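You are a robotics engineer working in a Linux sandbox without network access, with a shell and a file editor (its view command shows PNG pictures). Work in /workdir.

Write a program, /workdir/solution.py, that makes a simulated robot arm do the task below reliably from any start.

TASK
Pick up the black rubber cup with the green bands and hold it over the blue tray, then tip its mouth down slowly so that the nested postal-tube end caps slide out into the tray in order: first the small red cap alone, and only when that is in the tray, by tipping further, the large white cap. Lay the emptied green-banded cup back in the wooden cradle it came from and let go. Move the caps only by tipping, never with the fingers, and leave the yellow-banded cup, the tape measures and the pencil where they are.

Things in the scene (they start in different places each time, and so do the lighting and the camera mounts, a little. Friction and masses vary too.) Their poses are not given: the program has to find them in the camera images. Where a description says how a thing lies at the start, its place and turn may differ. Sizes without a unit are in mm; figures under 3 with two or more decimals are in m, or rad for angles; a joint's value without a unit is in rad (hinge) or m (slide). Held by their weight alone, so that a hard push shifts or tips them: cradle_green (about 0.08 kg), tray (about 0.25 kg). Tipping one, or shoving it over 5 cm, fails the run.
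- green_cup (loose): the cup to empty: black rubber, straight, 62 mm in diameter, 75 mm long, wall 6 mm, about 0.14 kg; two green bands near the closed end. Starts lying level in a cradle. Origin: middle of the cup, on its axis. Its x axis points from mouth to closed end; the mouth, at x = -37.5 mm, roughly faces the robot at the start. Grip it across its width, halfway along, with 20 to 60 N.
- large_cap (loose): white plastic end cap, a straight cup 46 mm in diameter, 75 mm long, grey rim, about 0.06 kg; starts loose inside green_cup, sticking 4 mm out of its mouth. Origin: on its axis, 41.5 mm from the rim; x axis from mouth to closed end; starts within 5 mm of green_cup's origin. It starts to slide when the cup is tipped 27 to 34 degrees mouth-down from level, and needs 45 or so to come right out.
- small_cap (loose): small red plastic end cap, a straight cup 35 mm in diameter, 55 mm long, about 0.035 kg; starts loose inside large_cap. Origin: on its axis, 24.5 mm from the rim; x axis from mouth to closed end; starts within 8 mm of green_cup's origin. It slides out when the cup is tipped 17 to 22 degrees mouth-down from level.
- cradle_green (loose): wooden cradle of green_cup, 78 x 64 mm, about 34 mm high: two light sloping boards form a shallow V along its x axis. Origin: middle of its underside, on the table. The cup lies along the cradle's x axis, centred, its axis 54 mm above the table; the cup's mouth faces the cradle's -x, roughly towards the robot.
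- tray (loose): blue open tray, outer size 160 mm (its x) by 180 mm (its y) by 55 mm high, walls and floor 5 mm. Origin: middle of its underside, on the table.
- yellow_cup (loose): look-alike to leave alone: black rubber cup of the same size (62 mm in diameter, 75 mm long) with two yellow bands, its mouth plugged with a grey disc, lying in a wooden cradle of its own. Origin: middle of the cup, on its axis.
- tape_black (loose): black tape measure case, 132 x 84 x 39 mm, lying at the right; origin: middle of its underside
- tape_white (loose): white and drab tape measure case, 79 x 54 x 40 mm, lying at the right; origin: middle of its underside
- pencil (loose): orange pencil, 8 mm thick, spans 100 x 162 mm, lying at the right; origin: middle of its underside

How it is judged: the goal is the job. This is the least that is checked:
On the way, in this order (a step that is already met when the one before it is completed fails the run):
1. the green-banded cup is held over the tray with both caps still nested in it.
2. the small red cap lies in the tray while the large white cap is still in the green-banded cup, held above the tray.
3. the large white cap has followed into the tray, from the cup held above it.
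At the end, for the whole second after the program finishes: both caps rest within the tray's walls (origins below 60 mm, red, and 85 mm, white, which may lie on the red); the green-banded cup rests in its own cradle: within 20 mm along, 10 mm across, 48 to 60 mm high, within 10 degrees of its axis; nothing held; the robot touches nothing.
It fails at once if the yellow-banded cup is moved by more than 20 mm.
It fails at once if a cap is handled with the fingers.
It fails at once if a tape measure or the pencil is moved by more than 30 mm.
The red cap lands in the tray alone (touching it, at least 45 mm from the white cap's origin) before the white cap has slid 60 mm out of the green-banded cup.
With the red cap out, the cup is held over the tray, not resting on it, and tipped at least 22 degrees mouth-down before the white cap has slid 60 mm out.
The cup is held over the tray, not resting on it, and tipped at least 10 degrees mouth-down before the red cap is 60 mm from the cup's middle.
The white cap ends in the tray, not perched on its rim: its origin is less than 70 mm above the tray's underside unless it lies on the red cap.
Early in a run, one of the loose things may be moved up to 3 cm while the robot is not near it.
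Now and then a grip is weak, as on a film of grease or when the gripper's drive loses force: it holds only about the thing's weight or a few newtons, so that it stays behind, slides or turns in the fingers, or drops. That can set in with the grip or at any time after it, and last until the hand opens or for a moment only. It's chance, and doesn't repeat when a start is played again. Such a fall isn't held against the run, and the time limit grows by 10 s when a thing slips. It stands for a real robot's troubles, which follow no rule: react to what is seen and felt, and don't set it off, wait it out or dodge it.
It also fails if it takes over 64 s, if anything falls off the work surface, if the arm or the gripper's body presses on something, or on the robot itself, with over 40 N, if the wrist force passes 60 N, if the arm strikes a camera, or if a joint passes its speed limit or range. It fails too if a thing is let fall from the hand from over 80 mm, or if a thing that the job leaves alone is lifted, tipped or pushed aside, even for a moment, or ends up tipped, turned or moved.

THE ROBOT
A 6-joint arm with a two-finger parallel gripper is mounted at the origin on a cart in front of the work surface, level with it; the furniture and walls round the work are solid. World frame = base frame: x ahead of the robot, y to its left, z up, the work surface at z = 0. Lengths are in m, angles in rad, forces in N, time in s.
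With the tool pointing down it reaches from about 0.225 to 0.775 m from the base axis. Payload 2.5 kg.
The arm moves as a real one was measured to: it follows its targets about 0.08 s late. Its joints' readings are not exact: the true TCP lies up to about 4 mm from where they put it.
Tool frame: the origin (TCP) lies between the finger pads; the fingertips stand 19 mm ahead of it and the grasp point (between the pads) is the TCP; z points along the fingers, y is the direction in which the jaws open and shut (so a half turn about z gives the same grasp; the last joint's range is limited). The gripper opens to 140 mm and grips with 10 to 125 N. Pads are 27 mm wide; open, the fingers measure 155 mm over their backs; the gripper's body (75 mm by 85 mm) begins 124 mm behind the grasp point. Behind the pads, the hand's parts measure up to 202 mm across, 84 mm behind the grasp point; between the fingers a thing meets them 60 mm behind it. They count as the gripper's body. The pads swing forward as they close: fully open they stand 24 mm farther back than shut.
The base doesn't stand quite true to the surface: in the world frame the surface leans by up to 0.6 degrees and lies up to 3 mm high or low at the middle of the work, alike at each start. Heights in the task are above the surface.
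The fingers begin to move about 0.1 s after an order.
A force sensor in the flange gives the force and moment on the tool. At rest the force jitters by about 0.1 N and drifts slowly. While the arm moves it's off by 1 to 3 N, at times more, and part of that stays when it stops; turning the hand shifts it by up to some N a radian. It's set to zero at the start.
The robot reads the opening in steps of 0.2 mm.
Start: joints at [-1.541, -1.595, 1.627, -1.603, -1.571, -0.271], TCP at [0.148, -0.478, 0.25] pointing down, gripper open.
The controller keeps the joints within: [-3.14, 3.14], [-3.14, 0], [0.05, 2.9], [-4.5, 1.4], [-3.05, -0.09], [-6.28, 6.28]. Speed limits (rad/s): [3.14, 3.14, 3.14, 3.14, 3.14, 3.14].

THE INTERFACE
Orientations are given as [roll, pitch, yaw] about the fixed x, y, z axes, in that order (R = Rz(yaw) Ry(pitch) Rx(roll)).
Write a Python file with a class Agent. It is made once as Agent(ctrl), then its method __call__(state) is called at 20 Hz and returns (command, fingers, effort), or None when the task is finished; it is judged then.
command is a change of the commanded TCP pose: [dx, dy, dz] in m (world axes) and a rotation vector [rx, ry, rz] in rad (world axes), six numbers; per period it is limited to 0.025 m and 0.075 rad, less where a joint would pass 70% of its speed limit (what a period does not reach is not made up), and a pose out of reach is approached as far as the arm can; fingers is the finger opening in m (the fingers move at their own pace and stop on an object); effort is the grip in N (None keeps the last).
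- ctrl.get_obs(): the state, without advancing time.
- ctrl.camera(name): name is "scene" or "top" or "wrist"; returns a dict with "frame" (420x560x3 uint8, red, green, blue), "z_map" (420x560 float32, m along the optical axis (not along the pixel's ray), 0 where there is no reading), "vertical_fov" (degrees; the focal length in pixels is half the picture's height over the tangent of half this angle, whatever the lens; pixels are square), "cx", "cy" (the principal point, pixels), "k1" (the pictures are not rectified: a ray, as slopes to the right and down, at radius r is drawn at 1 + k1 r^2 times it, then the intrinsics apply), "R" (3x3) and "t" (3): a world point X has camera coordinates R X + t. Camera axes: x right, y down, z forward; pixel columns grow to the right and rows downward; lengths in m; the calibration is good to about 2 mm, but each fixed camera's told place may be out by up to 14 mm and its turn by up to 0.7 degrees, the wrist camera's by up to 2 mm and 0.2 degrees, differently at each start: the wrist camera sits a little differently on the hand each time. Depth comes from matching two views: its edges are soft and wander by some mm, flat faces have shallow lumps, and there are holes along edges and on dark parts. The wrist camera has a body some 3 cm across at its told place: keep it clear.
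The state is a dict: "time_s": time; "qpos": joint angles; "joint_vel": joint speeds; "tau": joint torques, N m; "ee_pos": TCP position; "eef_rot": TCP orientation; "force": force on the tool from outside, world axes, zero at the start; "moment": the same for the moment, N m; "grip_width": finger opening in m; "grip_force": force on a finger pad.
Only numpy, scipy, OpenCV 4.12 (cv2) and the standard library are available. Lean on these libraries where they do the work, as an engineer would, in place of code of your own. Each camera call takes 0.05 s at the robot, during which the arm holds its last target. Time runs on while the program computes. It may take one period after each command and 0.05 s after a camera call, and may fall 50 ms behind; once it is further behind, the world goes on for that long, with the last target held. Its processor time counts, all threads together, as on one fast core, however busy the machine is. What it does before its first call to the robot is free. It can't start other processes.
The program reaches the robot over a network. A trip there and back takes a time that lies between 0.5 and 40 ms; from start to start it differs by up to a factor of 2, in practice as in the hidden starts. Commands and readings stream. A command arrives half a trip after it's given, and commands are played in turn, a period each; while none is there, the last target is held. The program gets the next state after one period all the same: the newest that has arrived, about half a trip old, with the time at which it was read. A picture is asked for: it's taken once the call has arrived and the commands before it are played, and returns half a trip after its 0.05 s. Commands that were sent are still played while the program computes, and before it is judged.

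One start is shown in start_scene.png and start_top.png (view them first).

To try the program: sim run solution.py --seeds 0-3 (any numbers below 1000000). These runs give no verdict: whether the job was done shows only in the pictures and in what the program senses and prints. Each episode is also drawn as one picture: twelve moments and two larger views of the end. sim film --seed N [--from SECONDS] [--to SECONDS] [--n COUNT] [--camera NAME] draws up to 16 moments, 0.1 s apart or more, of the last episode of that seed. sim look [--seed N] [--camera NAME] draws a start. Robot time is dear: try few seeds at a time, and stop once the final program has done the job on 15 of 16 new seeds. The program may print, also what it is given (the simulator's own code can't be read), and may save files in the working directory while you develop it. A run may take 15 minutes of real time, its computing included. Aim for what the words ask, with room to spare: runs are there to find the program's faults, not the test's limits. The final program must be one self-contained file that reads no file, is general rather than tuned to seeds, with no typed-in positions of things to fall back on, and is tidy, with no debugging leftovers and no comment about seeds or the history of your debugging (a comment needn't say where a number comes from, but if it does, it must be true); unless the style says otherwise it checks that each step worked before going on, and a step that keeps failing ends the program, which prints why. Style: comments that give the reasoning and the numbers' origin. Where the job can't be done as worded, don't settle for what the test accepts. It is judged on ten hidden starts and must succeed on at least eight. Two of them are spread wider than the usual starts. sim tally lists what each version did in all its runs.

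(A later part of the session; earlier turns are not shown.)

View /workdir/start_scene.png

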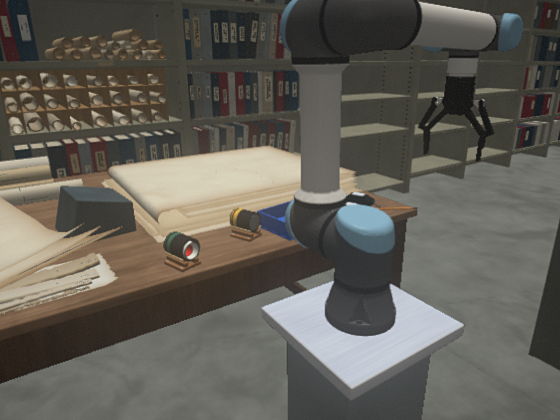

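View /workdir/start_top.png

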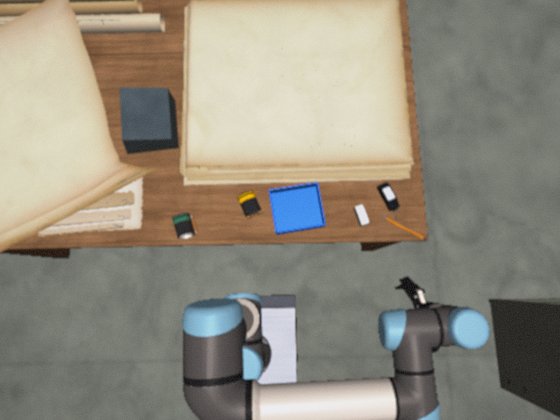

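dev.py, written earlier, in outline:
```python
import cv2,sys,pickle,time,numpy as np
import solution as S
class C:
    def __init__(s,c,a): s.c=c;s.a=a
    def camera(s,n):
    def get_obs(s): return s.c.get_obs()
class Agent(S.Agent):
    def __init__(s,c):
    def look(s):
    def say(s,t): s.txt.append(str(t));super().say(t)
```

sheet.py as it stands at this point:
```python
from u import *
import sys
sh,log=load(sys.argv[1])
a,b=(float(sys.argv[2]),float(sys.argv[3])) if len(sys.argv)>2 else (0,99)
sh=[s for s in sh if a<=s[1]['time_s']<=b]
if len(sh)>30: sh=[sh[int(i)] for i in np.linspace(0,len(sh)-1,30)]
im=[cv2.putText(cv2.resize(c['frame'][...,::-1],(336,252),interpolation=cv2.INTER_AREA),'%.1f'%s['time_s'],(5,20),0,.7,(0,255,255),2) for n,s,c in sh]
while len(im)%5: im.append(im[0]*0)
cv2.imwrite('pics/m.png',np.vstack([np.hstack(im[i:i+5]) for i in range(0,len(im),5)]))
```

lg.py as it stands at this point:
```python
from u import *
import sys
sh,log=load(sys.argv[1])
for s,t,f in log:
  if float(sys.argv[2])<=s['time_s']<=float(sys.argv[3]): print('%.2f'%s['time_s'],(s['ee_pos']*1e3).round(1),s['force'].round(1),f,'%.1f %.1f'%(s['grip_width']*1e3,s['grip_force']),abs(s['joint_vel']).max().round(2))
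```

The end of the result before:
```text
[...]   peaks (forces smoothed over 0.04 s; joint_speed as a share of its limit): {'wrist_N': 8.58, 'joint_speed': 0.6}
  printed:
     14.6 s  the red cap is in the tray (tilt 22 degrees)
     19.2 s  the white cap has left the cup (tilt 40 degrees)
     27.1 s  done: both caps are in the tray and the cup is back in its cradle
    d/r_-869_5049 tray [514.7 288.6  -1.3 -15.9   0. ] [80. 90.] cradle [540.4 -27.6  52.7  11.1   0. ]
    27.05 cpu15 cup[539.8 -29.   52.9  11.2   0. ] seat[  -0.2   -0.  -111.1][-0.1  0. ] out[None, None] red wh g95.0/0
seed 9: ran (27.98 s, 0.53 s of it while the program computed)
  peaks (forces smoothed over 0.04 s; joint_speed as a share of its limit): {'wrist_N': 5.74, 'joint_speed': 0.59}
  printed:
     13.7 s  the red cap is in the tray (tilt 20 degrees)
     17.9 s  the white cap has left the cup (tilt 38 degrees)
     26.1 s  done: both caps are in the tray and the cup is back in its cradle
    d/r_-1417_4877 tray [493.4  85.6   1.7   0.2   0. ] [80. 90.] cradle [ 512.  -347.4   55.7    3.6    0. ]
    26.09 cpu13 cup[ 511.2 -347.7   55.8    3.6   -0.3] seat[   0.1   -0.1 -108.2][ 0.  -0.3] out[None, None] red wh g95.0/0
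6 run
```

```bash
cd /workdir; mkdir -p d/ok; mv d/r_* d/ok/; cat > inj.py <<'E'
import sys,json,numpy as np
sys.path.insert(0,'/workdir')
import dev
PLAN=json.load(open('/workdir/plan.json'))
class Agent(dev.Agent):
    t0=None
    def __call__(s,st):
        r=super().__call__(st)
        if r is None: return r
        m=PLAN['%d'%np.round(s.shots[0][2]['t'][0]*1e4)]
        if s.t0 is None and s.holding:
            p=s.target;dc=np.linalg.norm(p[:2]-s.cradle[:2]);dt=np.linalg.norm(p[:2]-s.tray[:2]);tl=np.degrees(p[4])
            if dict(lift=p[2]>.09,carry=dc>.03,carry2=dt<.13,t10=tl>10,t28=tl>27,after=tl>30 and p[2]>.12,back=s.emptied and dc<.16,back2=s.emptied and dc<.05,t35=tl>35)[m]:
                s.t0=st['time_s'];s.say('INJECT '+m)
        if s.t0 is not None and st['time_s']<s.t0+.25: return r[0],.066,r[2]
        return r
E
echo '{"-1077":"carry","-1034":"lift","-1450":"t10","-1412":"t28","-869":"after","-1417":"back"}' > plan.json; sim run inj.py --seeds 4-9
```

```text
seed 4: ran (38.36 s, 0.66 s of it while the program computed)
  peaks (forces smoothed over 0.04 s; joint_speed as a share of its limit): {'wrist_N': 12.11, 'joint_speed': 0.6}
  printed:
      8.5 s  INJECT carry
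      8.7 s  the grip has lost its force
      9.0 s  the cup is not between the fingers
     21.0 s  the red cap is in the tray (tilt 21 degrees)
     28.3 s  the white cap has left the cup (tilt 54 degrees)
     36.3 s  done: both caps are in the tray and the cup is back in its cradle
    d/r_-1077_5014 tray [503.9  16.8  -6.1   6.1   0. ] [80. 90.] cradle [460.2 260.6  47.9  21.3   0. ]
    36.34 cpu13 cup[460.5 259.5  47.9  21.5   0.2] seat[  -0.2    0.2 -116.1][-0.6  0.2] out[None, None] red[-57.8  35.1  62.2] wh[ -7.5 -14.1  35.8] g95.0/0
seed 5: ran (32.23 s, 0.57 s of it while the program computed)
  peaks (forces smoothed over 0.04 s; joint_speed as a share of its limit): {'wrist_N': 11.28, 'joint_speed': 0.6}
  printed:
      6.5 s  INJECT lift
      6.7 s  the grip has lost its force
      7.0 s  the cup is not between the fingers
     18.6 s  the red cap is in the tray (tilt 21 degrees)
     22.8 s  the white cap has left the cup (tilt 38 degrees)
     26.7 s  the cradle has moved by 9 mm
     30.3 s  done: both caps are in the tray and the cup is back in its cradle
    d/r_-1034_4947 tray [ 451.5 -180.8   -3.3   -7.5    0. ] [80. 90.] cradle [437.5 -22.   50.7 -13.8   0. ]
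    30.31 cpu18 cup[437.6 -22.   51.7 -13.4   0.4] seat[   0.1    0.2 -112.3][-0.1  0.4] out[None, None] red[-56.9  33.5  61.2] wh[-43.5 -29.9  81.4] g95.0/0
seed 6: stopped at 64.00 s: out of time (64.0 s)
  peaks (forces smoothed over 0.04 s; joint_speed as a share of its limit): {'wrist_N': 10.66, 'joint_speed': 0.68}
  printed:
     10.9 s  INJECT t10
     11.1 s  the grip has lost its force
     11.4 s  the cup is not between the fingers
     29.3 s  the cup has moved in the fingers by 2 mm, 360 degrees
     30.6 s  the cup has moved in the fingers by 3 mm, -360 degrees
     30.6 s  the grip is too weak to set off with
     34.7 s  the cradle has moved by 18 mm
     35.4 s  the cup has moved in the fingers by 4 mm, 0 degrees
     63.9 s  the cradle has moved by 26 mm
seed 7: ran (36.47 s, 0.56 s of it while the program computed)
  peaks (forces smoothed over 0.04 s; joint_speed as a share of its limit): {'wrist_N': 9.34, 'joint_speed': 0.59}
  printed:
      6.7 s  the grip has lost its force
      7.2 s  the cup has moved in the fingers by 12 mm, 0 degrees
      7.7 s  the grip does not hold
     11.7 s  the grip has lost its force
     12.1 s  the cup has moved in the fingers by 12 mm, 0 degrees
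     12.6 s  the grip does not hold
     25.0 s  the red cap is in the tray (tilt 22 degrees)
     27.2 s  INJECT t28
     27.4 s  the grip has lost its force
     27.4 s  the cup has moved in the fingers by 32 mm, 4 degrees
     27.4 s  the cup sits too badly in the fingers to pour
     27.7 s  the cup is not between the fingers
     34.5 s  failed: the green-banded cup is not found at rest
    d/r_-1412_4767 tray [494.2   7.5  -2.9  -7.9   0. ] [80. 90.] cradle [467.2 208.8  51.1  18.    0. ]
    34.50 no cup
seed 8: ran (36.21 s, 0.57 s of it while the program computed)
  peaks (forces smoothed over 0.04 s; joint_speed as a share of its limit): {'wrist_N': 8.58, 'joint_speed': 0.6}
  printed:
     14.6 s  the red cap is in the tray (tilt 22 degrees)
     19.2 s  the white cap has left the cup (tilt 40 degrees)
     20.0 s  INJECT after
     20.1 s  the grip has lost its force
     20.4 s  the cup is not between the fingers
     34.3 s  failed: the tray is not seen whole
    d/r_-869_5049 tray [516.9 288.5  -1.3 -14.7   0. ] [80. 90.] cradle [540.4 -27.6  52.7  11.1   0. ]
    34.27 cpu11 cup[540.  -29.1  53.   11.    0.2] seat[  -0.3    0.2 -111.1][0.6 0.1] out[None, None] red wh g95.0/0
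seed 9: ran (33.74 s, 0.53 s of it while the program computed)
  peaks (forces smoothed over 0.04 s; joint_speed as a share of its limit): {'wrist_N': 7.09, 'joint_speed': 0.59}
  printed:
     13.7 s  the red cap is in the tray (tilt 20 degrees)
     17.9 s  the white cap has left the cup (tilt 38 degrees)
     21.6 s  INJECT back
     21.8 s  the grip has lost its force
     22.1 s  the cup is not between the fingers
     28.0 s  the cradle has moved by 9 mm
     31.8 s  done: both caps are in the tray and the cup is back in its cradle
    d/r_-1417_4877 tray [493.4  85.6   1.7   0.2   0. ] [80. 90.] cradle [ 510.2 -356.5   55.7   -0.7    0. ]
    31.84 cpu13 cup[ 509.6 -356.7   55.9   -0.2    0.1] seat[   0.     0.2 -108.2][0.4 0.1] out[None, None] red wh g95.0/0
seed 4 drawn, picture: /workdir/pics/film_21_4.png
seed 5 drawn, picture: /workdir/pics/film_21_5.png
seed 6 drawn, picture: /workdir/pics/film_21_6.png
seed 7 drawn, picture: /workdir/pics/film_21_7.png
seed 8 drawn, picture: /workdir/pics/film_21_8.png
seed 9 drawn, picture: /workdir/pics/film_21_9.png
6 run
```

```bash
cd /workdir; python3 sheet.py d/r_-1412_4767 27 31; mv pics/m.png pics/a.png; python3 sheet.py d/r_-869_5049 19 30; mv pics/m.png pics/b.png;python3 sheet.py d/r_-1077_5014 8 31; mv pics/m.png pics/c.png; sed -n '5,$p' d/r_-1077_5014.txt; tail -n 20 d/r_-869_5049.txt; sim film --seed 6 --from 10.8 --to 32 --n 16 --camera wrist
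```

View /workdir/pics/a.png

View /workdir/pics/b.png

View /workdir/pics/c.png

```text
7.47 cpu15 cup[460.1 260.4  59.6  21.5   0. ] seat[-0.1 -0.2 -3.2][0.2 0. ] out[None, 6] red wh g60.5/29
8.28 cpu12 cup[460.2 260.1 126.8  21.3  -0.2] seat[-0.1 -0.5 -5.3][ 0.  -0.2] out[None, 6] red wh g59.3/58
INJECT carry
the grip has lost its force
the cup is not between the fingers
10.03 cpu10 cup[471.7 181.5  24.8  12.    0.1] seat[ -11.5   98.1 -139.3][1.7 0.1] out[None, 7] red wh g95.0/0
10.78 cpu17 cup[472.7 180.8  25.3  12.5   0. ] seat[   0.8   -0.9 -138.8][0.5 0. ] out[None, 6] red wh g95.0/0
12.89 cpu13 cup[472.7 181.   25.7  12.7   0.2] seat[-0.1 -0.2 -3. ][0.1 0.1] out[None, 6] red wh g59.8/51
13.44 cpu15 cup[472.6 180.4  37.1  12.6   0.2] seat[-0.1 -0.4 -3. ][0.1 0.2] out[None, 6] red wh g59.6/52
13.44 cpu18 cup[472.4 180.6  37.   12.9   0.1] seat[-0.2 -0.2 -3.1][0.4 0.1] out[None, 6] red wh g59.6/52
14.35 cpu15 cup[472.6 180.5 128.7  12.7   0.1] seat[-0.1 -0.3 -3.1][0.2 0.3] out[None, 6] red wh g59.6/52
15.46 cpu15 cup[523.7  20.3 128.6   6.   -0.2] seat[-0.1 -0.3 -3.1][-0.1 -0. ] out[None, 6] red wh g59.6/52
16.51 cpu19 cup[540.4  48.9  93.6   6.5   0.1] seat[-0.2 -0.2 -3.1][0.4 0.2] out[None, 6] red wh g59.6/52
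17.91 cpu14 cup[540.5  48.7  93.6   6.5  14. ] seat[-0.1 -0.4 -3. ][0.4 0.2] out[None, 6] red wh g59.6/52
18.12 cpu16 cup[540.4  48.8  93.6   6.3  13.8] seat[-0.2 -0.3 -3.1][ 0.2 -0.1] out[None, 6] red wh g59.6/52
18.47 cpu14 cup[540.5  48.7  93.5   6.   14.8] seat[-0.1 -0.4 -3.1][-0.1 -0. ] out[None, 6] red wh g59.6/52
18.82 cpu18 cup[540.4  48.7  93.6   6.3  16.1] seat[-0.1 -0.4 -3. ][0.2 0.3] out[None, 6] red wh g59.6/52
19.18 cpu15 cup[540.5  48.8  93.5   6.   17. ] seat[-0.1 -0.3 -3.1][-0.1  0.2] out[None, 6] red wh g59.6/52
19.53 cpu12 cup[540.3  48.8  93.5   6.4  17.9] seat[-0.2 -0.3 -3.1][0.3 0.2] out[None, 6] red wh g59.6/52
19.88 cpu12 cup[540.5  48.9  93.5   6.4  19. ] seat[-0.  -0.2 -3.1][0.3 0.2] out[10, 6] red wh g59.6/52
20.24 cpu12 cup[540.5  48.9  93.6   6.5  19.9] seat[-0.1 -0.3 -3.1][0.4 0.1] out[None, 6] red[-55.2  25.9  68.2] wh g59.6/53
20.59 cpu11 cup[540.4  48.8  93.5   6.1  20.7] seat[-0.2 -0.3 -3.1][ 0.  -0.1] out[None, 6] red[-60.4  26.5  61. ] wh g59.6/53
20.80 cpu12 cup[540.5  48.8  93.5   6.5  20.8] seat[-0.2 -0.3 -3.2][ 0.4 -0. ] out[None, 6] red[-60.5  26.4  61. ] wh g59.6/53
21.00 cpu15 cup[540.5  48.7  93.6   6.5  21. ] seat[-0.2 -0.4 -3.1][0.4 0.1] out[None, 6] red[-60.9  25.9  61. ] wh g59.6/53
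the red cap is in the tray (tilt 21 degrees)
22.16 cpu17 cup[546.6  -6.8  93.6   6.3  20. ] seat[-0.1 -0.2 -3.1][0.2 0.1] out[None, 6] red[-61.4  24.   60.7] wh g59.6/53
22.71 cpu13 cup[546.4  -6.8  93.9   6.2  23.9] seat[-0.2 -0.2 -3.1][0.1 0.1] out[None, 6] red[-62.4  24.3  60.6] wh g59.6/53
23.06 cpu14 cup[546.4  -6.9  94.3   6.6  25.8] seat[-0.1 -0.3 -3.1][0.5 0.1] out[None, 6] red[-62.8  23.3  60.4] wh g59.6/53
23.42 cpu13 cup[546.4  -6.9  94.8   6.4  27.9] seat[-0.1 -0.3 -3. ][0.3 0.1] out[None, 6] red[-62.3  24.   60.3] wh g59.6/53
23.77 cpu12 cup[546.4  -7.   95.1   6.3  29.9] seat[-0.1 -0.4 -3.1][0.2 0.2] out[None, 6] red[-62.2  24.   60.2] wh g59.6/53
24.12 cpu13 cup[546.3  -6.9  95.5   6.3  31.8] seat[-0.2 -0.3 -3. ][0.2 0.1] out[None, 6] red[-61.9  23.3  60.1] wh g59.6/53
24.48 cpu12 cup[546.3  -7.   95.9   6.4  33.9] seat[-0.2 -0.4 -3. ][0.3 0.1] out[None, 23] red[-62.3  24.   60.1] wh g59.6/53
24.83 cpu14 cup[546.3  -6.8  96.3   6.3  35.8] seat[-0.2 -0.2 -3. ][0.2 0. ] out[None, 56] red[-62.2  23.5  60.1] wh g59.6/53
25.18 cpu12 cup[546.3  -6.9  96.7   6.2  37.7] seat[-0.3 -0.3 -3. ][ 0.1 -0.1] out[None, 56] red[-62.   23.6  60.1] wh g59.6/53
25.54 cpu12 cup[546.3  -6.8  97.    6.3  39.8] seat[-0.3 -0.2 -3.1][0.3 0. ] out[None, 56] red[-62.3  24.   60.1] wh g59.6/53
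25.89 cpu15 cup[546.3  -6.9  97.5   6.1  41.8] seat[-0.3 -0.3 -3.1][-0.   0.1] out[None, 56] red[-62.2  24.3  60. ] wh g59.6/53
26.25 cpu15 cup[546.3  -6.8  97.9   6.5  43.8] seat[-0.3 -0.2 -3. ][0.4 0. ] out[None, 56] red[-62.3  23.9  60. ] wh g59.6/53
26.65 cpu13 cup[547.4  -6.7 101.3   6.5  45.8] seat[-0.3 -0.2 -3.1][0.4 0. ] out[None, 56] red[-62.6  24.   60. ] wh g59.6/53
27.06 cpu10 cup[548.4  -6.6 104.8   6.6  47.8] seat[-0.3 -0.2 -3. ][0.5 0. ] out[None, 56] red[-62.4  23.8  60.1] wh g59.6/53
27.46 cpu15 cup[549.5  -6.6 108.3   6.8  50. ] seat[-0.1 -0.3 -3. ][0.7 0.2] out[None, 56] red[-62.5  24.3  60.1] wh g59.6/53
27.87 cpu13 cup[550.6  -6.4 111.8   6.4  51.9] seat[-0.  -0.2 -3.1][0.3 0.1] out[None, 56] red[-62.8  23.8  60.1] wh g59.6/53
28.27 cpu15 cup[551.5  -6.4 115.2   6.6  53.6] seat[-0.1 -0.3 -3. ][ 0.5 -0.2] out[None, None] red[-62.5  24.8  60.3] wh[-20.  -33.   61.6] g59.6/53
the white cap has left the cup (tilt 54 degrees)
29.37 cpu18 cup[556.5  -5.8 130.3   6.4  53.8] seat[-0.3 -0.3 -3.1][ 0.3 -0.1] out[None, None] red[-53.5  27.5  60.4] wh[-19.2 -32.7  65.1] g59.6/53
31.07 cpu13 cup[556.5  -5.9 128.6   6.4  -0.2] seat[-0.2 -0.4 -3.1][ 0.3 -0.1] out[None, None] red[-59.2  26.2  61.6] wh[ -3.7 -32.9  82. ] g59.6/53
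31.32 cpu11 cup[556.5  -5.8 128.8   6.2  -0.1] seat[-0.1 -0.2 -3. ][0.1 0.1] out[None, None] red[-59.4  25.6  61.6] wh[ -3.7 -33.1  82.1] g59.6/53
32.63 cpu12 cup[515.9 282.4 128.6  21.5  -0.2] seat[-0.2 -0.3 -3.1][ 0.2 -0.1] out[None, None] red[-55.   37.5  61.4] wh g59.6/53
33.38 cpu12 cup[460.1 260.5  87.7  21.6  -0.2] seat[-0.1 -0.3 -3.1][ 0.3 -0. ] out[None, None] red[-59.1  41.   42.6] wh g59.6/53
35.99 cpu13 cup[460.7 259.4  48.   22.1   0.5] seat[  -0.4   -1.5 -116. ][0.8 0.4] out[None, None] red[-58.2  34.3  62.3] wh[ -6.8 -13.8  35.5] g95.0/0
36.34 cpu13 cup[460.5 259.5  47.9  21.5   0.2] seat[  -0.2    0.2 -116.1][-0.6  0.2] out[None, None] red[-57.8  35.1  62.2] wh[ -7.5 -14.1  35.8] g95.0/0
done: both caps are in the tray and the cup is back in its cradle
the white cap has left the cup (tilt 40 degrees)
INJECT after
the grip has lost its force
the cup is not between the fingers
22.38 cpu15 cup[551.3 248.5  70.8 -12.6  29.4] seat[ 11.6  -1.5 -93.1][ 3.3 29.4] out[None, None] red[-52.1  23.3  56.8] wh[-25.  -29.5  77.7] g95.0/0
22.84 cpu15 cup[551.1 248.5  70.7 -13.   29.3] seat[ -0.2   0.  -93.2][-0.4 29.3] out[None, None] red[-51.8  24.   56.8] wh[-24.7 -29.5  77.8] g95.0/0
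25.16 cpu9 cup[550.8 247.7  69.9 -13.1  29.9] seat[-0.5 -1.  -4. ][-0.1 15.6] out[None, 75] red[-56.4  21.2  56.3] wh g59.6/52
25.72 cpu12 cup[550.7 247.6  81.6 -12.7  30. ] seat[-0.5 -1.  -4. ][ 0.3 15.7] out[None, None] red[-56.3  21.4  56.5] wh[-33.1 -30.9  77.7] g59.3/52
25.72 cpu15 cup[550.7 247.6  81.5 -13.2  29.9] seat[-0.5 -1.1 -4.1][-0.2 15.6] out[None, None] red[-56.2  22.3  56.6] wh[-32.5 -31.2  77.7] g59.3/52
26.83 cpu10 cup[550.8 247.4 133.4 -12.8  -0.1] seat[-0.5 -1.1 -4. ][ 0.2 15.5] out[None, None] red[-50.1  23.   56.7] wh[-26.  -30.8  78.2] g59.3/52
27.49 cpu13 cup[535.7 282.5 133.6 -15.7   0.1] seat[-0.4 -1.1 -4. ][-0.2 15.7] out[None, None] red[-51.4  25.3  57. ] wh[-34.3 -36.   78.3] g59.3/52
27.86 cpu12 cup[536.4 283.5 133.6 -14.9   0. ] seat[-0.3 -1.  -4. ][ 0.  15.7] out[None, None] red[-51.3  25.2  57.1] wh[-34.2 -36.6  78.3] g59.3/52
28.22 cpu12 cup[537.4 283.1 133.5 -14.9   0. ] seat[-0.4 -1.1 -4. ][-0.  15.6] out[None, None] red[-51.3  25.2  57.2] wh[-35.7 -35.2  78.2] g59.3/52
28.52 cpu12 cup[536.9 283.1 133.6 -15.   -0. ] seat[-0.4 -1.1 -4. ][-0.2 15.6] out[None, None] red[-52.7  24.   57. ] wh[-34.3 -35.   78.3] g59.3/52
28.79 cpu18 cup[536.8 283.1 133.5 -15.   -0. ] seat[-0.4 -1.1 -4.1][-0.2 15.6] out[None, None] red[-52.   25.5  57. ] wh[-33.8 -35.1  78.2] g59.3/52
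30.15 cpu11 cup[599.5 -16.1 133.6  11.2   0.1] seat[-0.3 -1.1 -3.9][ 0.1 15.8] out[None, None] red wh g59.3/52
30.91 cpu10 cup[540.5 -27.7  92.7  11.2  -0. ] seat[-0.4 -1.1 -4. ][ 0.1 15.6] out[None, None] red wh g59.3/52
33.72 cpu11 cup[540.3 -29.2  53.2  10.5  -0. ] seat[ -26.7   -2.5 -111. ][-0.6 -0. ] out[None, None] red wh g95.0/0
34.27 cpu11 cup[540.  -29.1  53.   11.    0.2] seat[  -0.3    0.2 -111.1][0.6 0.1] out[None, None] red wh g95.0/0
failed: the tray is not seen whole
picture: /workdir/pics/part_1_6.png
```

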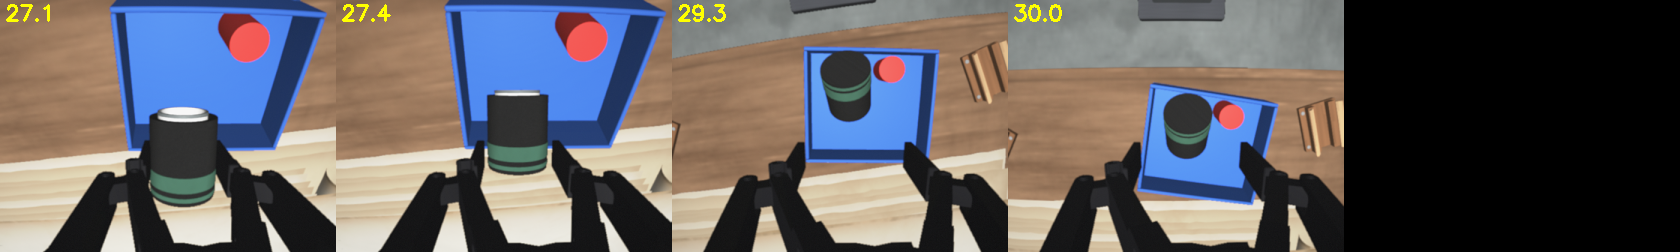

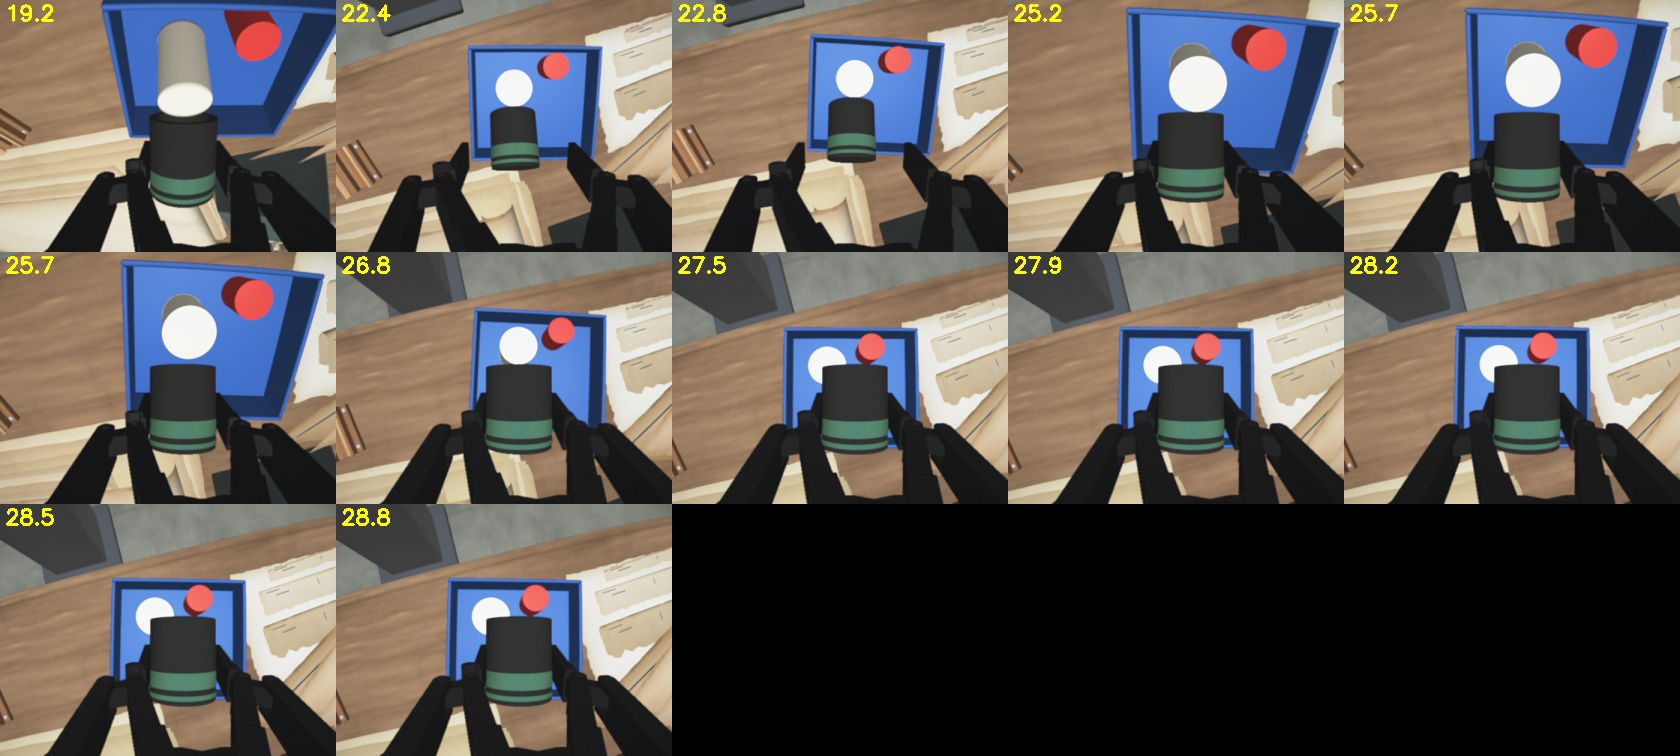

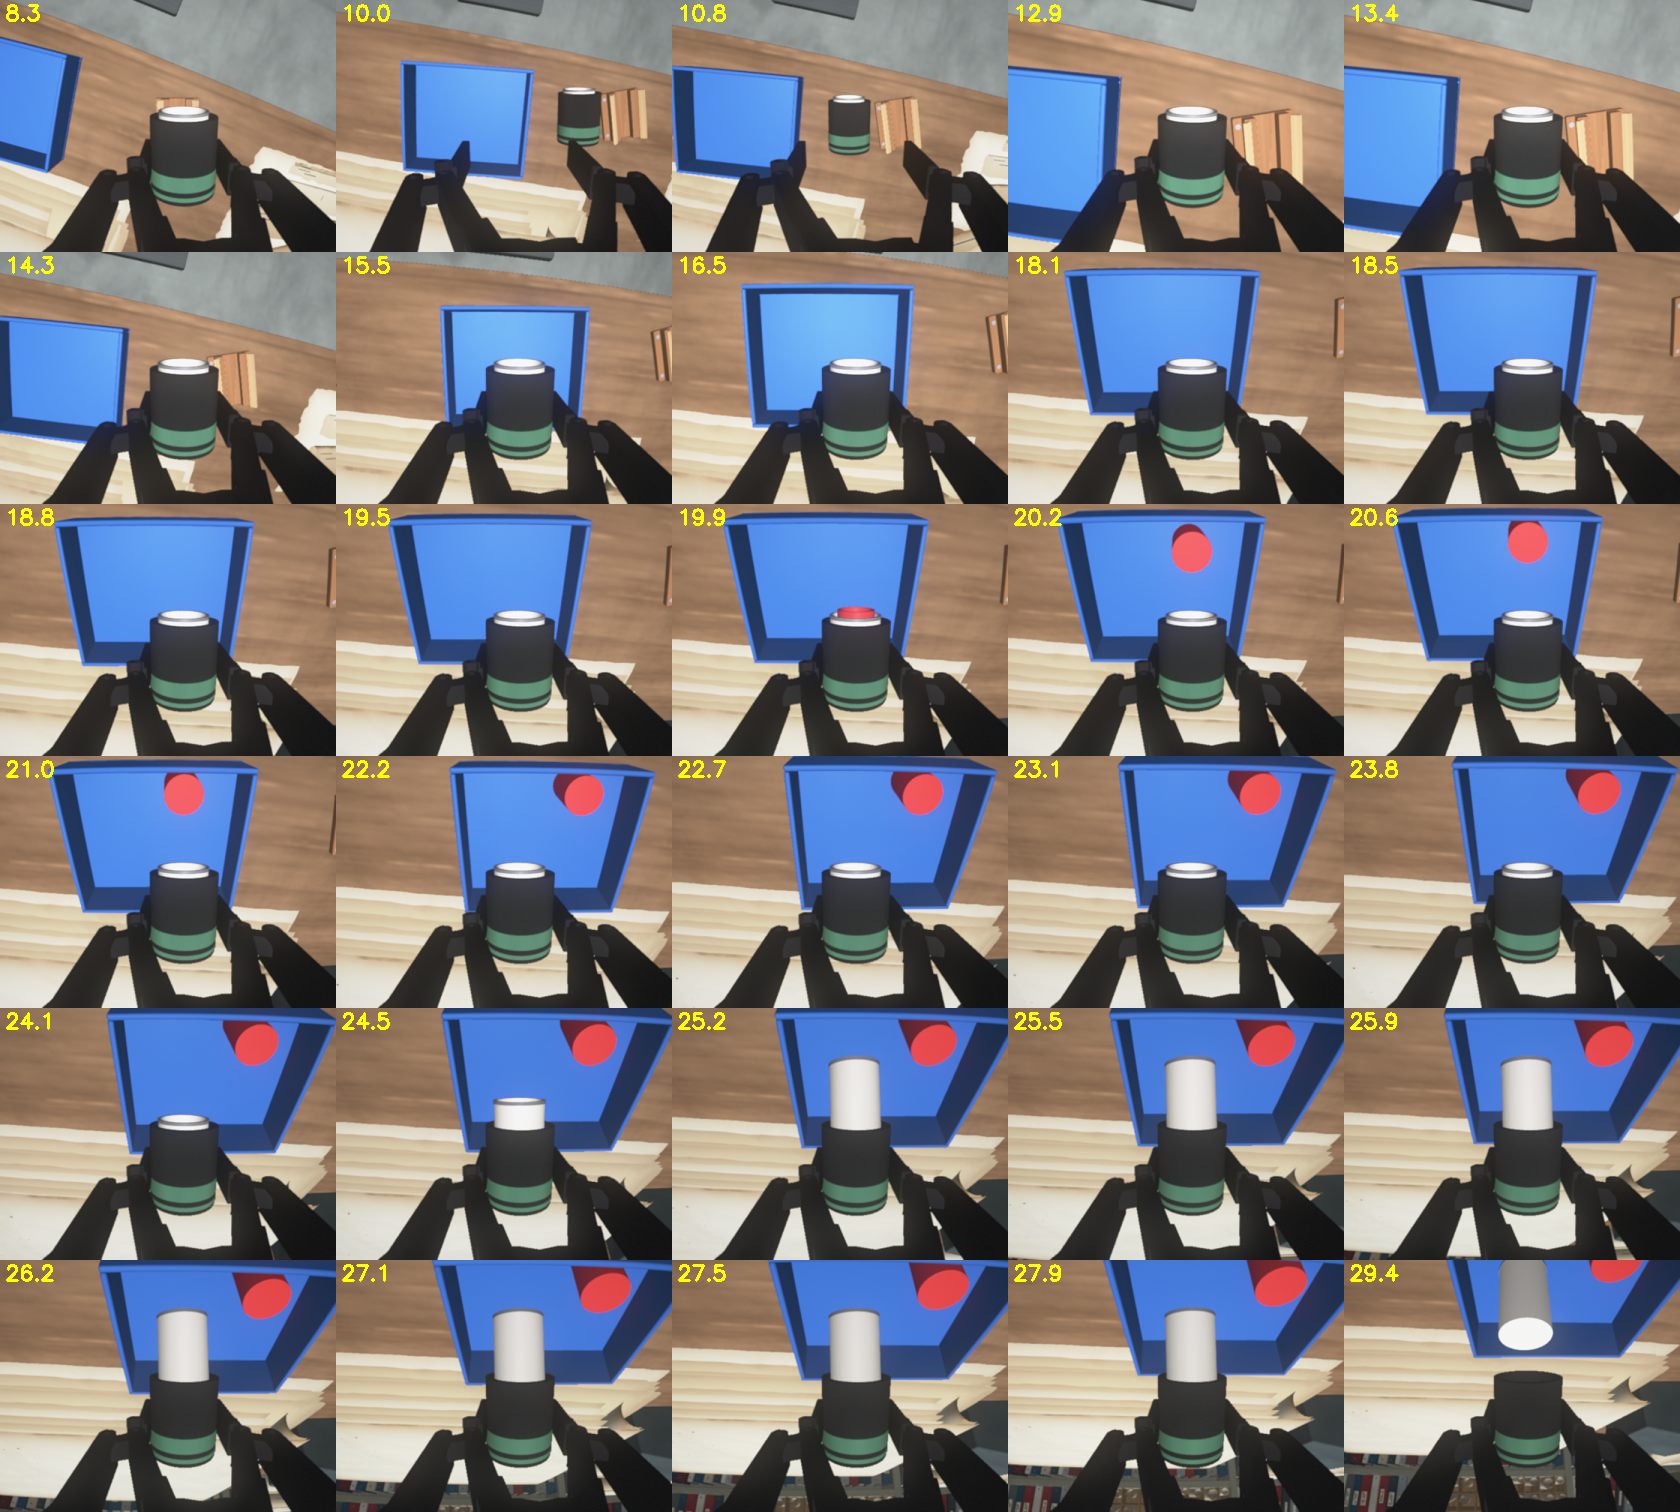

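View /workdir/pics/part_1_6.png

```bash
cd /workdir; python3 lg.py d/r_-1077_5014 6.6 8.5; python3 lg.py d/r_-1412_4767 6.3 7.8
```

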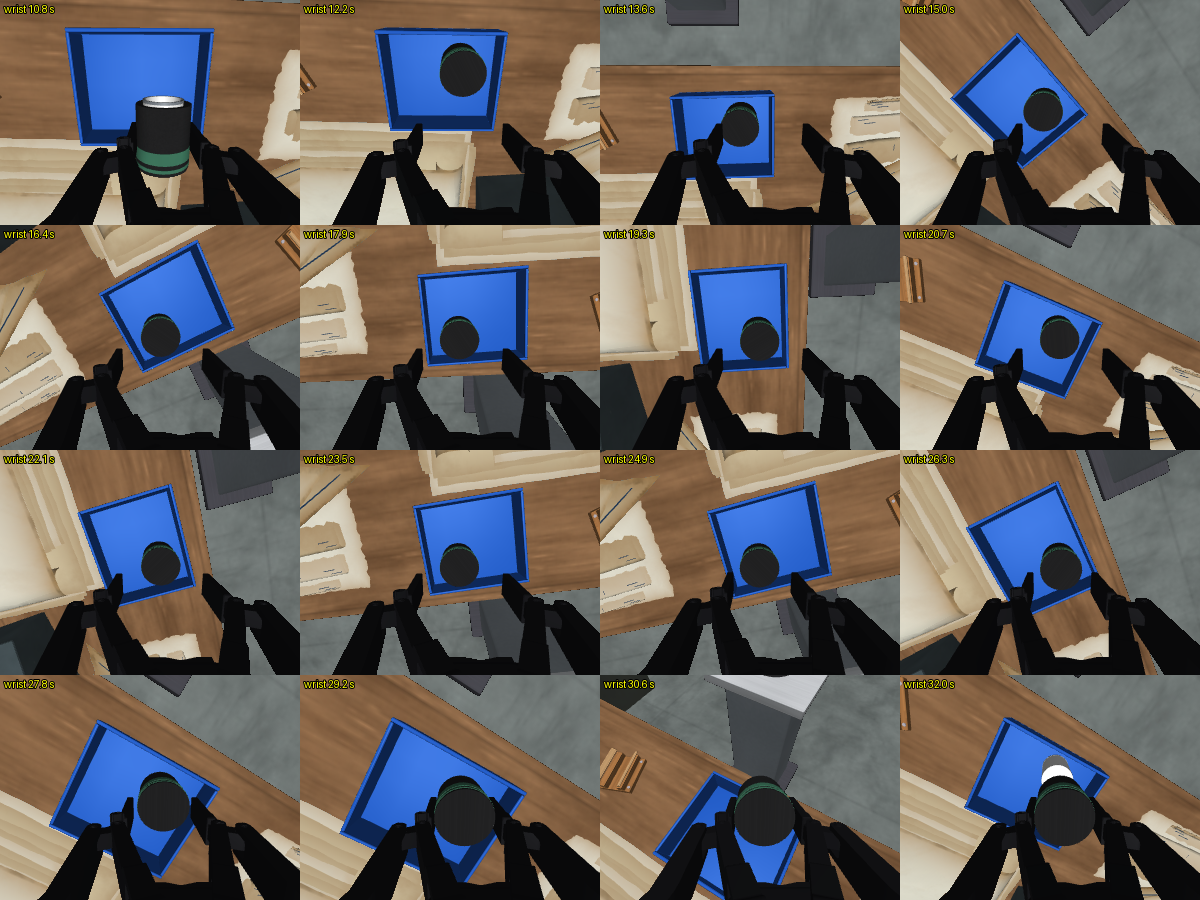

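```text
6.62 [460.2 260.7  50.9] [1.8 5.5 0.1] 0.05099999999999996 63.2 0.0 0.0
6.67 [460.4 260.7  51.3] [0.2 5.6 4.7] 0.04699999999999996 60.3 34.7 0.0
6.72 [460.5 260.7  51.4] [0.6 5.4 5.9] 0.042999999999999955 59.6 52.1 0.0
6.77 [460.5 260.7  51.4] [0.8 5.5 6.4] 0.042999999999999955 59.6 52.1 0.0
6.82 [460.5 260.7  51.4] [0.8 5.4 5.9] 0.042999999999999955 59.6 52.1 0.0
6.87 [460.5 260.7  51.3] [1.5 5.4 5. ] 0.042999999999999955 59.6 52.4 0.0
6.92 [460.5 260.7  51.3] [1.2 5.4 4.9] 0.042999999999999955 59.6 52.4 0.0
7.02 [460.4 260.7  51.2] [2.6 5.6 0.3] 0.042999999999999955 60.5 29.3 0.02
7.07 [460.2 260.6  51.5] [ 1.8  5.  -2.7] 0.042999999999999955 60.5 28.7 0.06
7.12 [460.  260.5  52.5] [ 1.8  5.2 -3.6] 0.042999999999999955 60.5 28.6 0.09
7.17 [459.9 260.5  54.5] [ 1.7  5.4 -3. ] 0.042999999999999955 60.5 28.6 0.12
7.22 [460.  260.5  56.9] [ 1.7  5.3 -2.5] 0.042999999999999955 60.5 28.6 0.13
7.27 [460.1 260.5  59.4] [ 1.6  6.  -1.7] 0.042999999999999955 60.5 28.6 0.11
7.32 [460.1 260.6  61.3] [ 2.   5.7 -1.2] 0.042999999999999955 60.5 28.6 0.07
7.37 [460.2 260.6  62.4] [ 2.   6.1 -2. ] 0.042999999999999955 60.5 28.6 0.03
7.42 [460.2 260.6  62.7] [ 1.7  6.1 -2.6] 0.042999999999999955 60.5 28.6 0.01
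7.47 [460.1 260.6  62.8] [ 1.8  6.1 -2.9] 0.042999999999999955 60.5 28.6 0.0
7.62 [460.  260.5  62.8] [ 1.7  6.  -3.4] 0.042999999999999955 60.5 28.6 0.03
7.67 [459.9 260.5  63.9] [ 1.7  6.2 -4.2] 0.042999999999999955 60.5 28.6 0.12
7.72 [459.7 260.4  66.9] [ 1.8  6.  -4.2] 0.042999999999999955 60.5 28.2 0.24
7.78 [459.7 260.4  72.3] [ 1.4  4.6 -4.6] 0.042999999999999955 59.3 57.9 0.35
7.83 [459.8 260.4  79.7] [ 2.   5.2 -3.7] 0.042999999999999955 59.3 57.5 0.43
7.88 [459.9 260.5  88.5] [ 2.9  6.  -2.9] 0.042999999999999955 59.3 57.5 0.48
7.92 [460.  260.5  98.2] [ 1.4  7.1 -2.6] 0.042999999999999955 59.3 57.5 0.5
7.97 [460.2 260.6 107.7] [ 1.   6.3 -3. ] 0.042999999999999955 59.3 57.5 0.47
8.03 [460.3 260.6 116.4] [ 1.3  6.  -1. ] 0.042999999999999955 59.3 57.5 0.41
8.07 [460.4 260.6 123.6] [ 1.3  5.1 -1.7] 0.042999999999999955 59.3 57.5 0.31
8.12 [460.4 260.7 128.6] [ 1.5  5.2 -1.1] 0.042999999999999955 59.3 57.5 0.18
8.18 [460.4 260.7 131.2] [ 1.4  5.5 -1.4] 0.042999999999999955 59.3 57.5 0.08
8.22 [460.3 260.6 132. ] [ 1.9  6.5 -2.1] 0.042999999999999955 59.3 57.5 0.03
8.28 [460.2 260.6 132. ] [ 1.9  6.5 -2.5] 0.042999999999999955 59.3 57.5 0.01
8.38 [460.1 260.4 131.9] [ 1.6  6.8 -2.7] 0.042999999999999955 59.3 57.5 0.02
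8.43 [460.4 259.3 131.9] [ 1.   7.9 -2.5] 0.042999999999999955 59.3 57.5 0.08
8.48 [461.1 256.1 131.9] [ 0.2  8.1 -2. ] 0.042999999999999955 59.3 57.6 0.18
6.32 [467.3 208.9  54.1] [-0.9 -3.6  0.8] 0.05099999999999996 63.2 0.0 0.01
6.37 [467.5 208.9  54.4] [-3.2 -3.   6.2] 0.04699999999999996 60.3 33.3 0.0
6.42 [467.6 208.9  54.5] [-2.9 -3.4  7.9] 0.042999999999999955 59.6 51.9 0.0
6.47 [467.6 208.9  54.5] [-2.8 -3.6  8. ] 0.042999999999999955 59.6 51.9 0.0
6.52 [467.6 208.9  54.5] [-2.8 -3.6  7.9] 0.042999999999999955 59.6 51.9 0.0
6.57 [467.6 208.9  54.5] [-1.9 -3.1  6. ] 0.042999999999999955 59.3 52.5 0.0
6.62 [467.5 208.9  54.4] [-0.2 -3.5  1.4] 0.042999999999999955 60.7 22.2 0.01
6.72 [467.3 208.8  54.2] [-0.4 -3.5  0.5] 0.042999999999999955 61.2 9.7 0.01
6.77 [467.2 208.8  54.6] [-1.  -4.  -0.7] 0.042999999999999955 61.2 9.5 0.05
6.82 [467.1 208.7  55.7] [-0.6 -4.4 -0.6] 0.042999999999999955 61.2 9.3 0.09
6.87 [467.1 208.7  57.7] [-1.3 -4.  -0.7] 0.042999999999999955 61.2 8.9 0.13
6.92 [467.1 208.7  60.2] [-1.  -4.5 -0.7] 0.042999999999999955 61.2 8.4 0.13
6.97 [467.2 208.7  62.7] [-1.7 -4.6  0.2] 0.042999999999999955 61.2 7.9 0.11
7.02 [467.3 208.8  64.6] [-1.4 -4.2  0.1] 0.042999999999999955 61.2 7.5 0.08
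7.07 [467.4 208.8  65.7] [-1.5 -4.5 -0.3] 0.042999999999999955 61.2 7.3 0.03
7.12 [467.3 208.8  66. ] [-0.9 -4.7 -0.5] 0.042999999999999955 61.2 7.3 0.01
7.17 [467.3 208.8  66.1] [-0.8 -4.4 -0.7] 0.042999999999999955 61.2 9.1 0.0
7.27 [467.3 208.8  66.1] [-1.1 -4.4  1.2] 0.042999999999999955 61.2 9.5 0.01
7.32 [467.4 208.8  65.8] [-0.9 -4.2  1.3] 0.042999999999999955 61.2 9.6 0.03
7.37 [467.4 208.8  65.1] [-1.1 -3.8  1.3] 0.042999999999999955 61.2 9.8 0.06
7.42 [467.4 208.8  63.7] [-1.7 -4.1  1.4] 0.042999999999999955 61.2 10.1 0.09
7.47 [467.4 208.8  62. ] [-0.8 -4.2  1.2] 0.042999999999999955 61.2 10.5 0.1
7.52 [467.4 208.8  60. ] [-1.5 -4.   1.4] 0.042999999999999955 61.2 11.0 0.11
7.57 [467.3 208.8  58. ] [-1.1 -4.4  1.7] 0.042999999999999955 61.2 11.5 0.1
7.62 [467.3 208.8  56.3] [-0.9 -3.7  1.2] 0.042999999999999955 61.2 12.0 0.08
7.67 [467.3 208.8  55. ] [-0.8 -3.5  1.3] 0.095 61.2 12.4 0.05
7.72 [467.2 208.8  54.3] [-1.  -3.7  1.1] 0.095 61.2 10.1 0.02
7.77 [467.2 208.8  54.1] [-1.2 -3.7  1.4] 0.095 61.2 9.6 0.0
```

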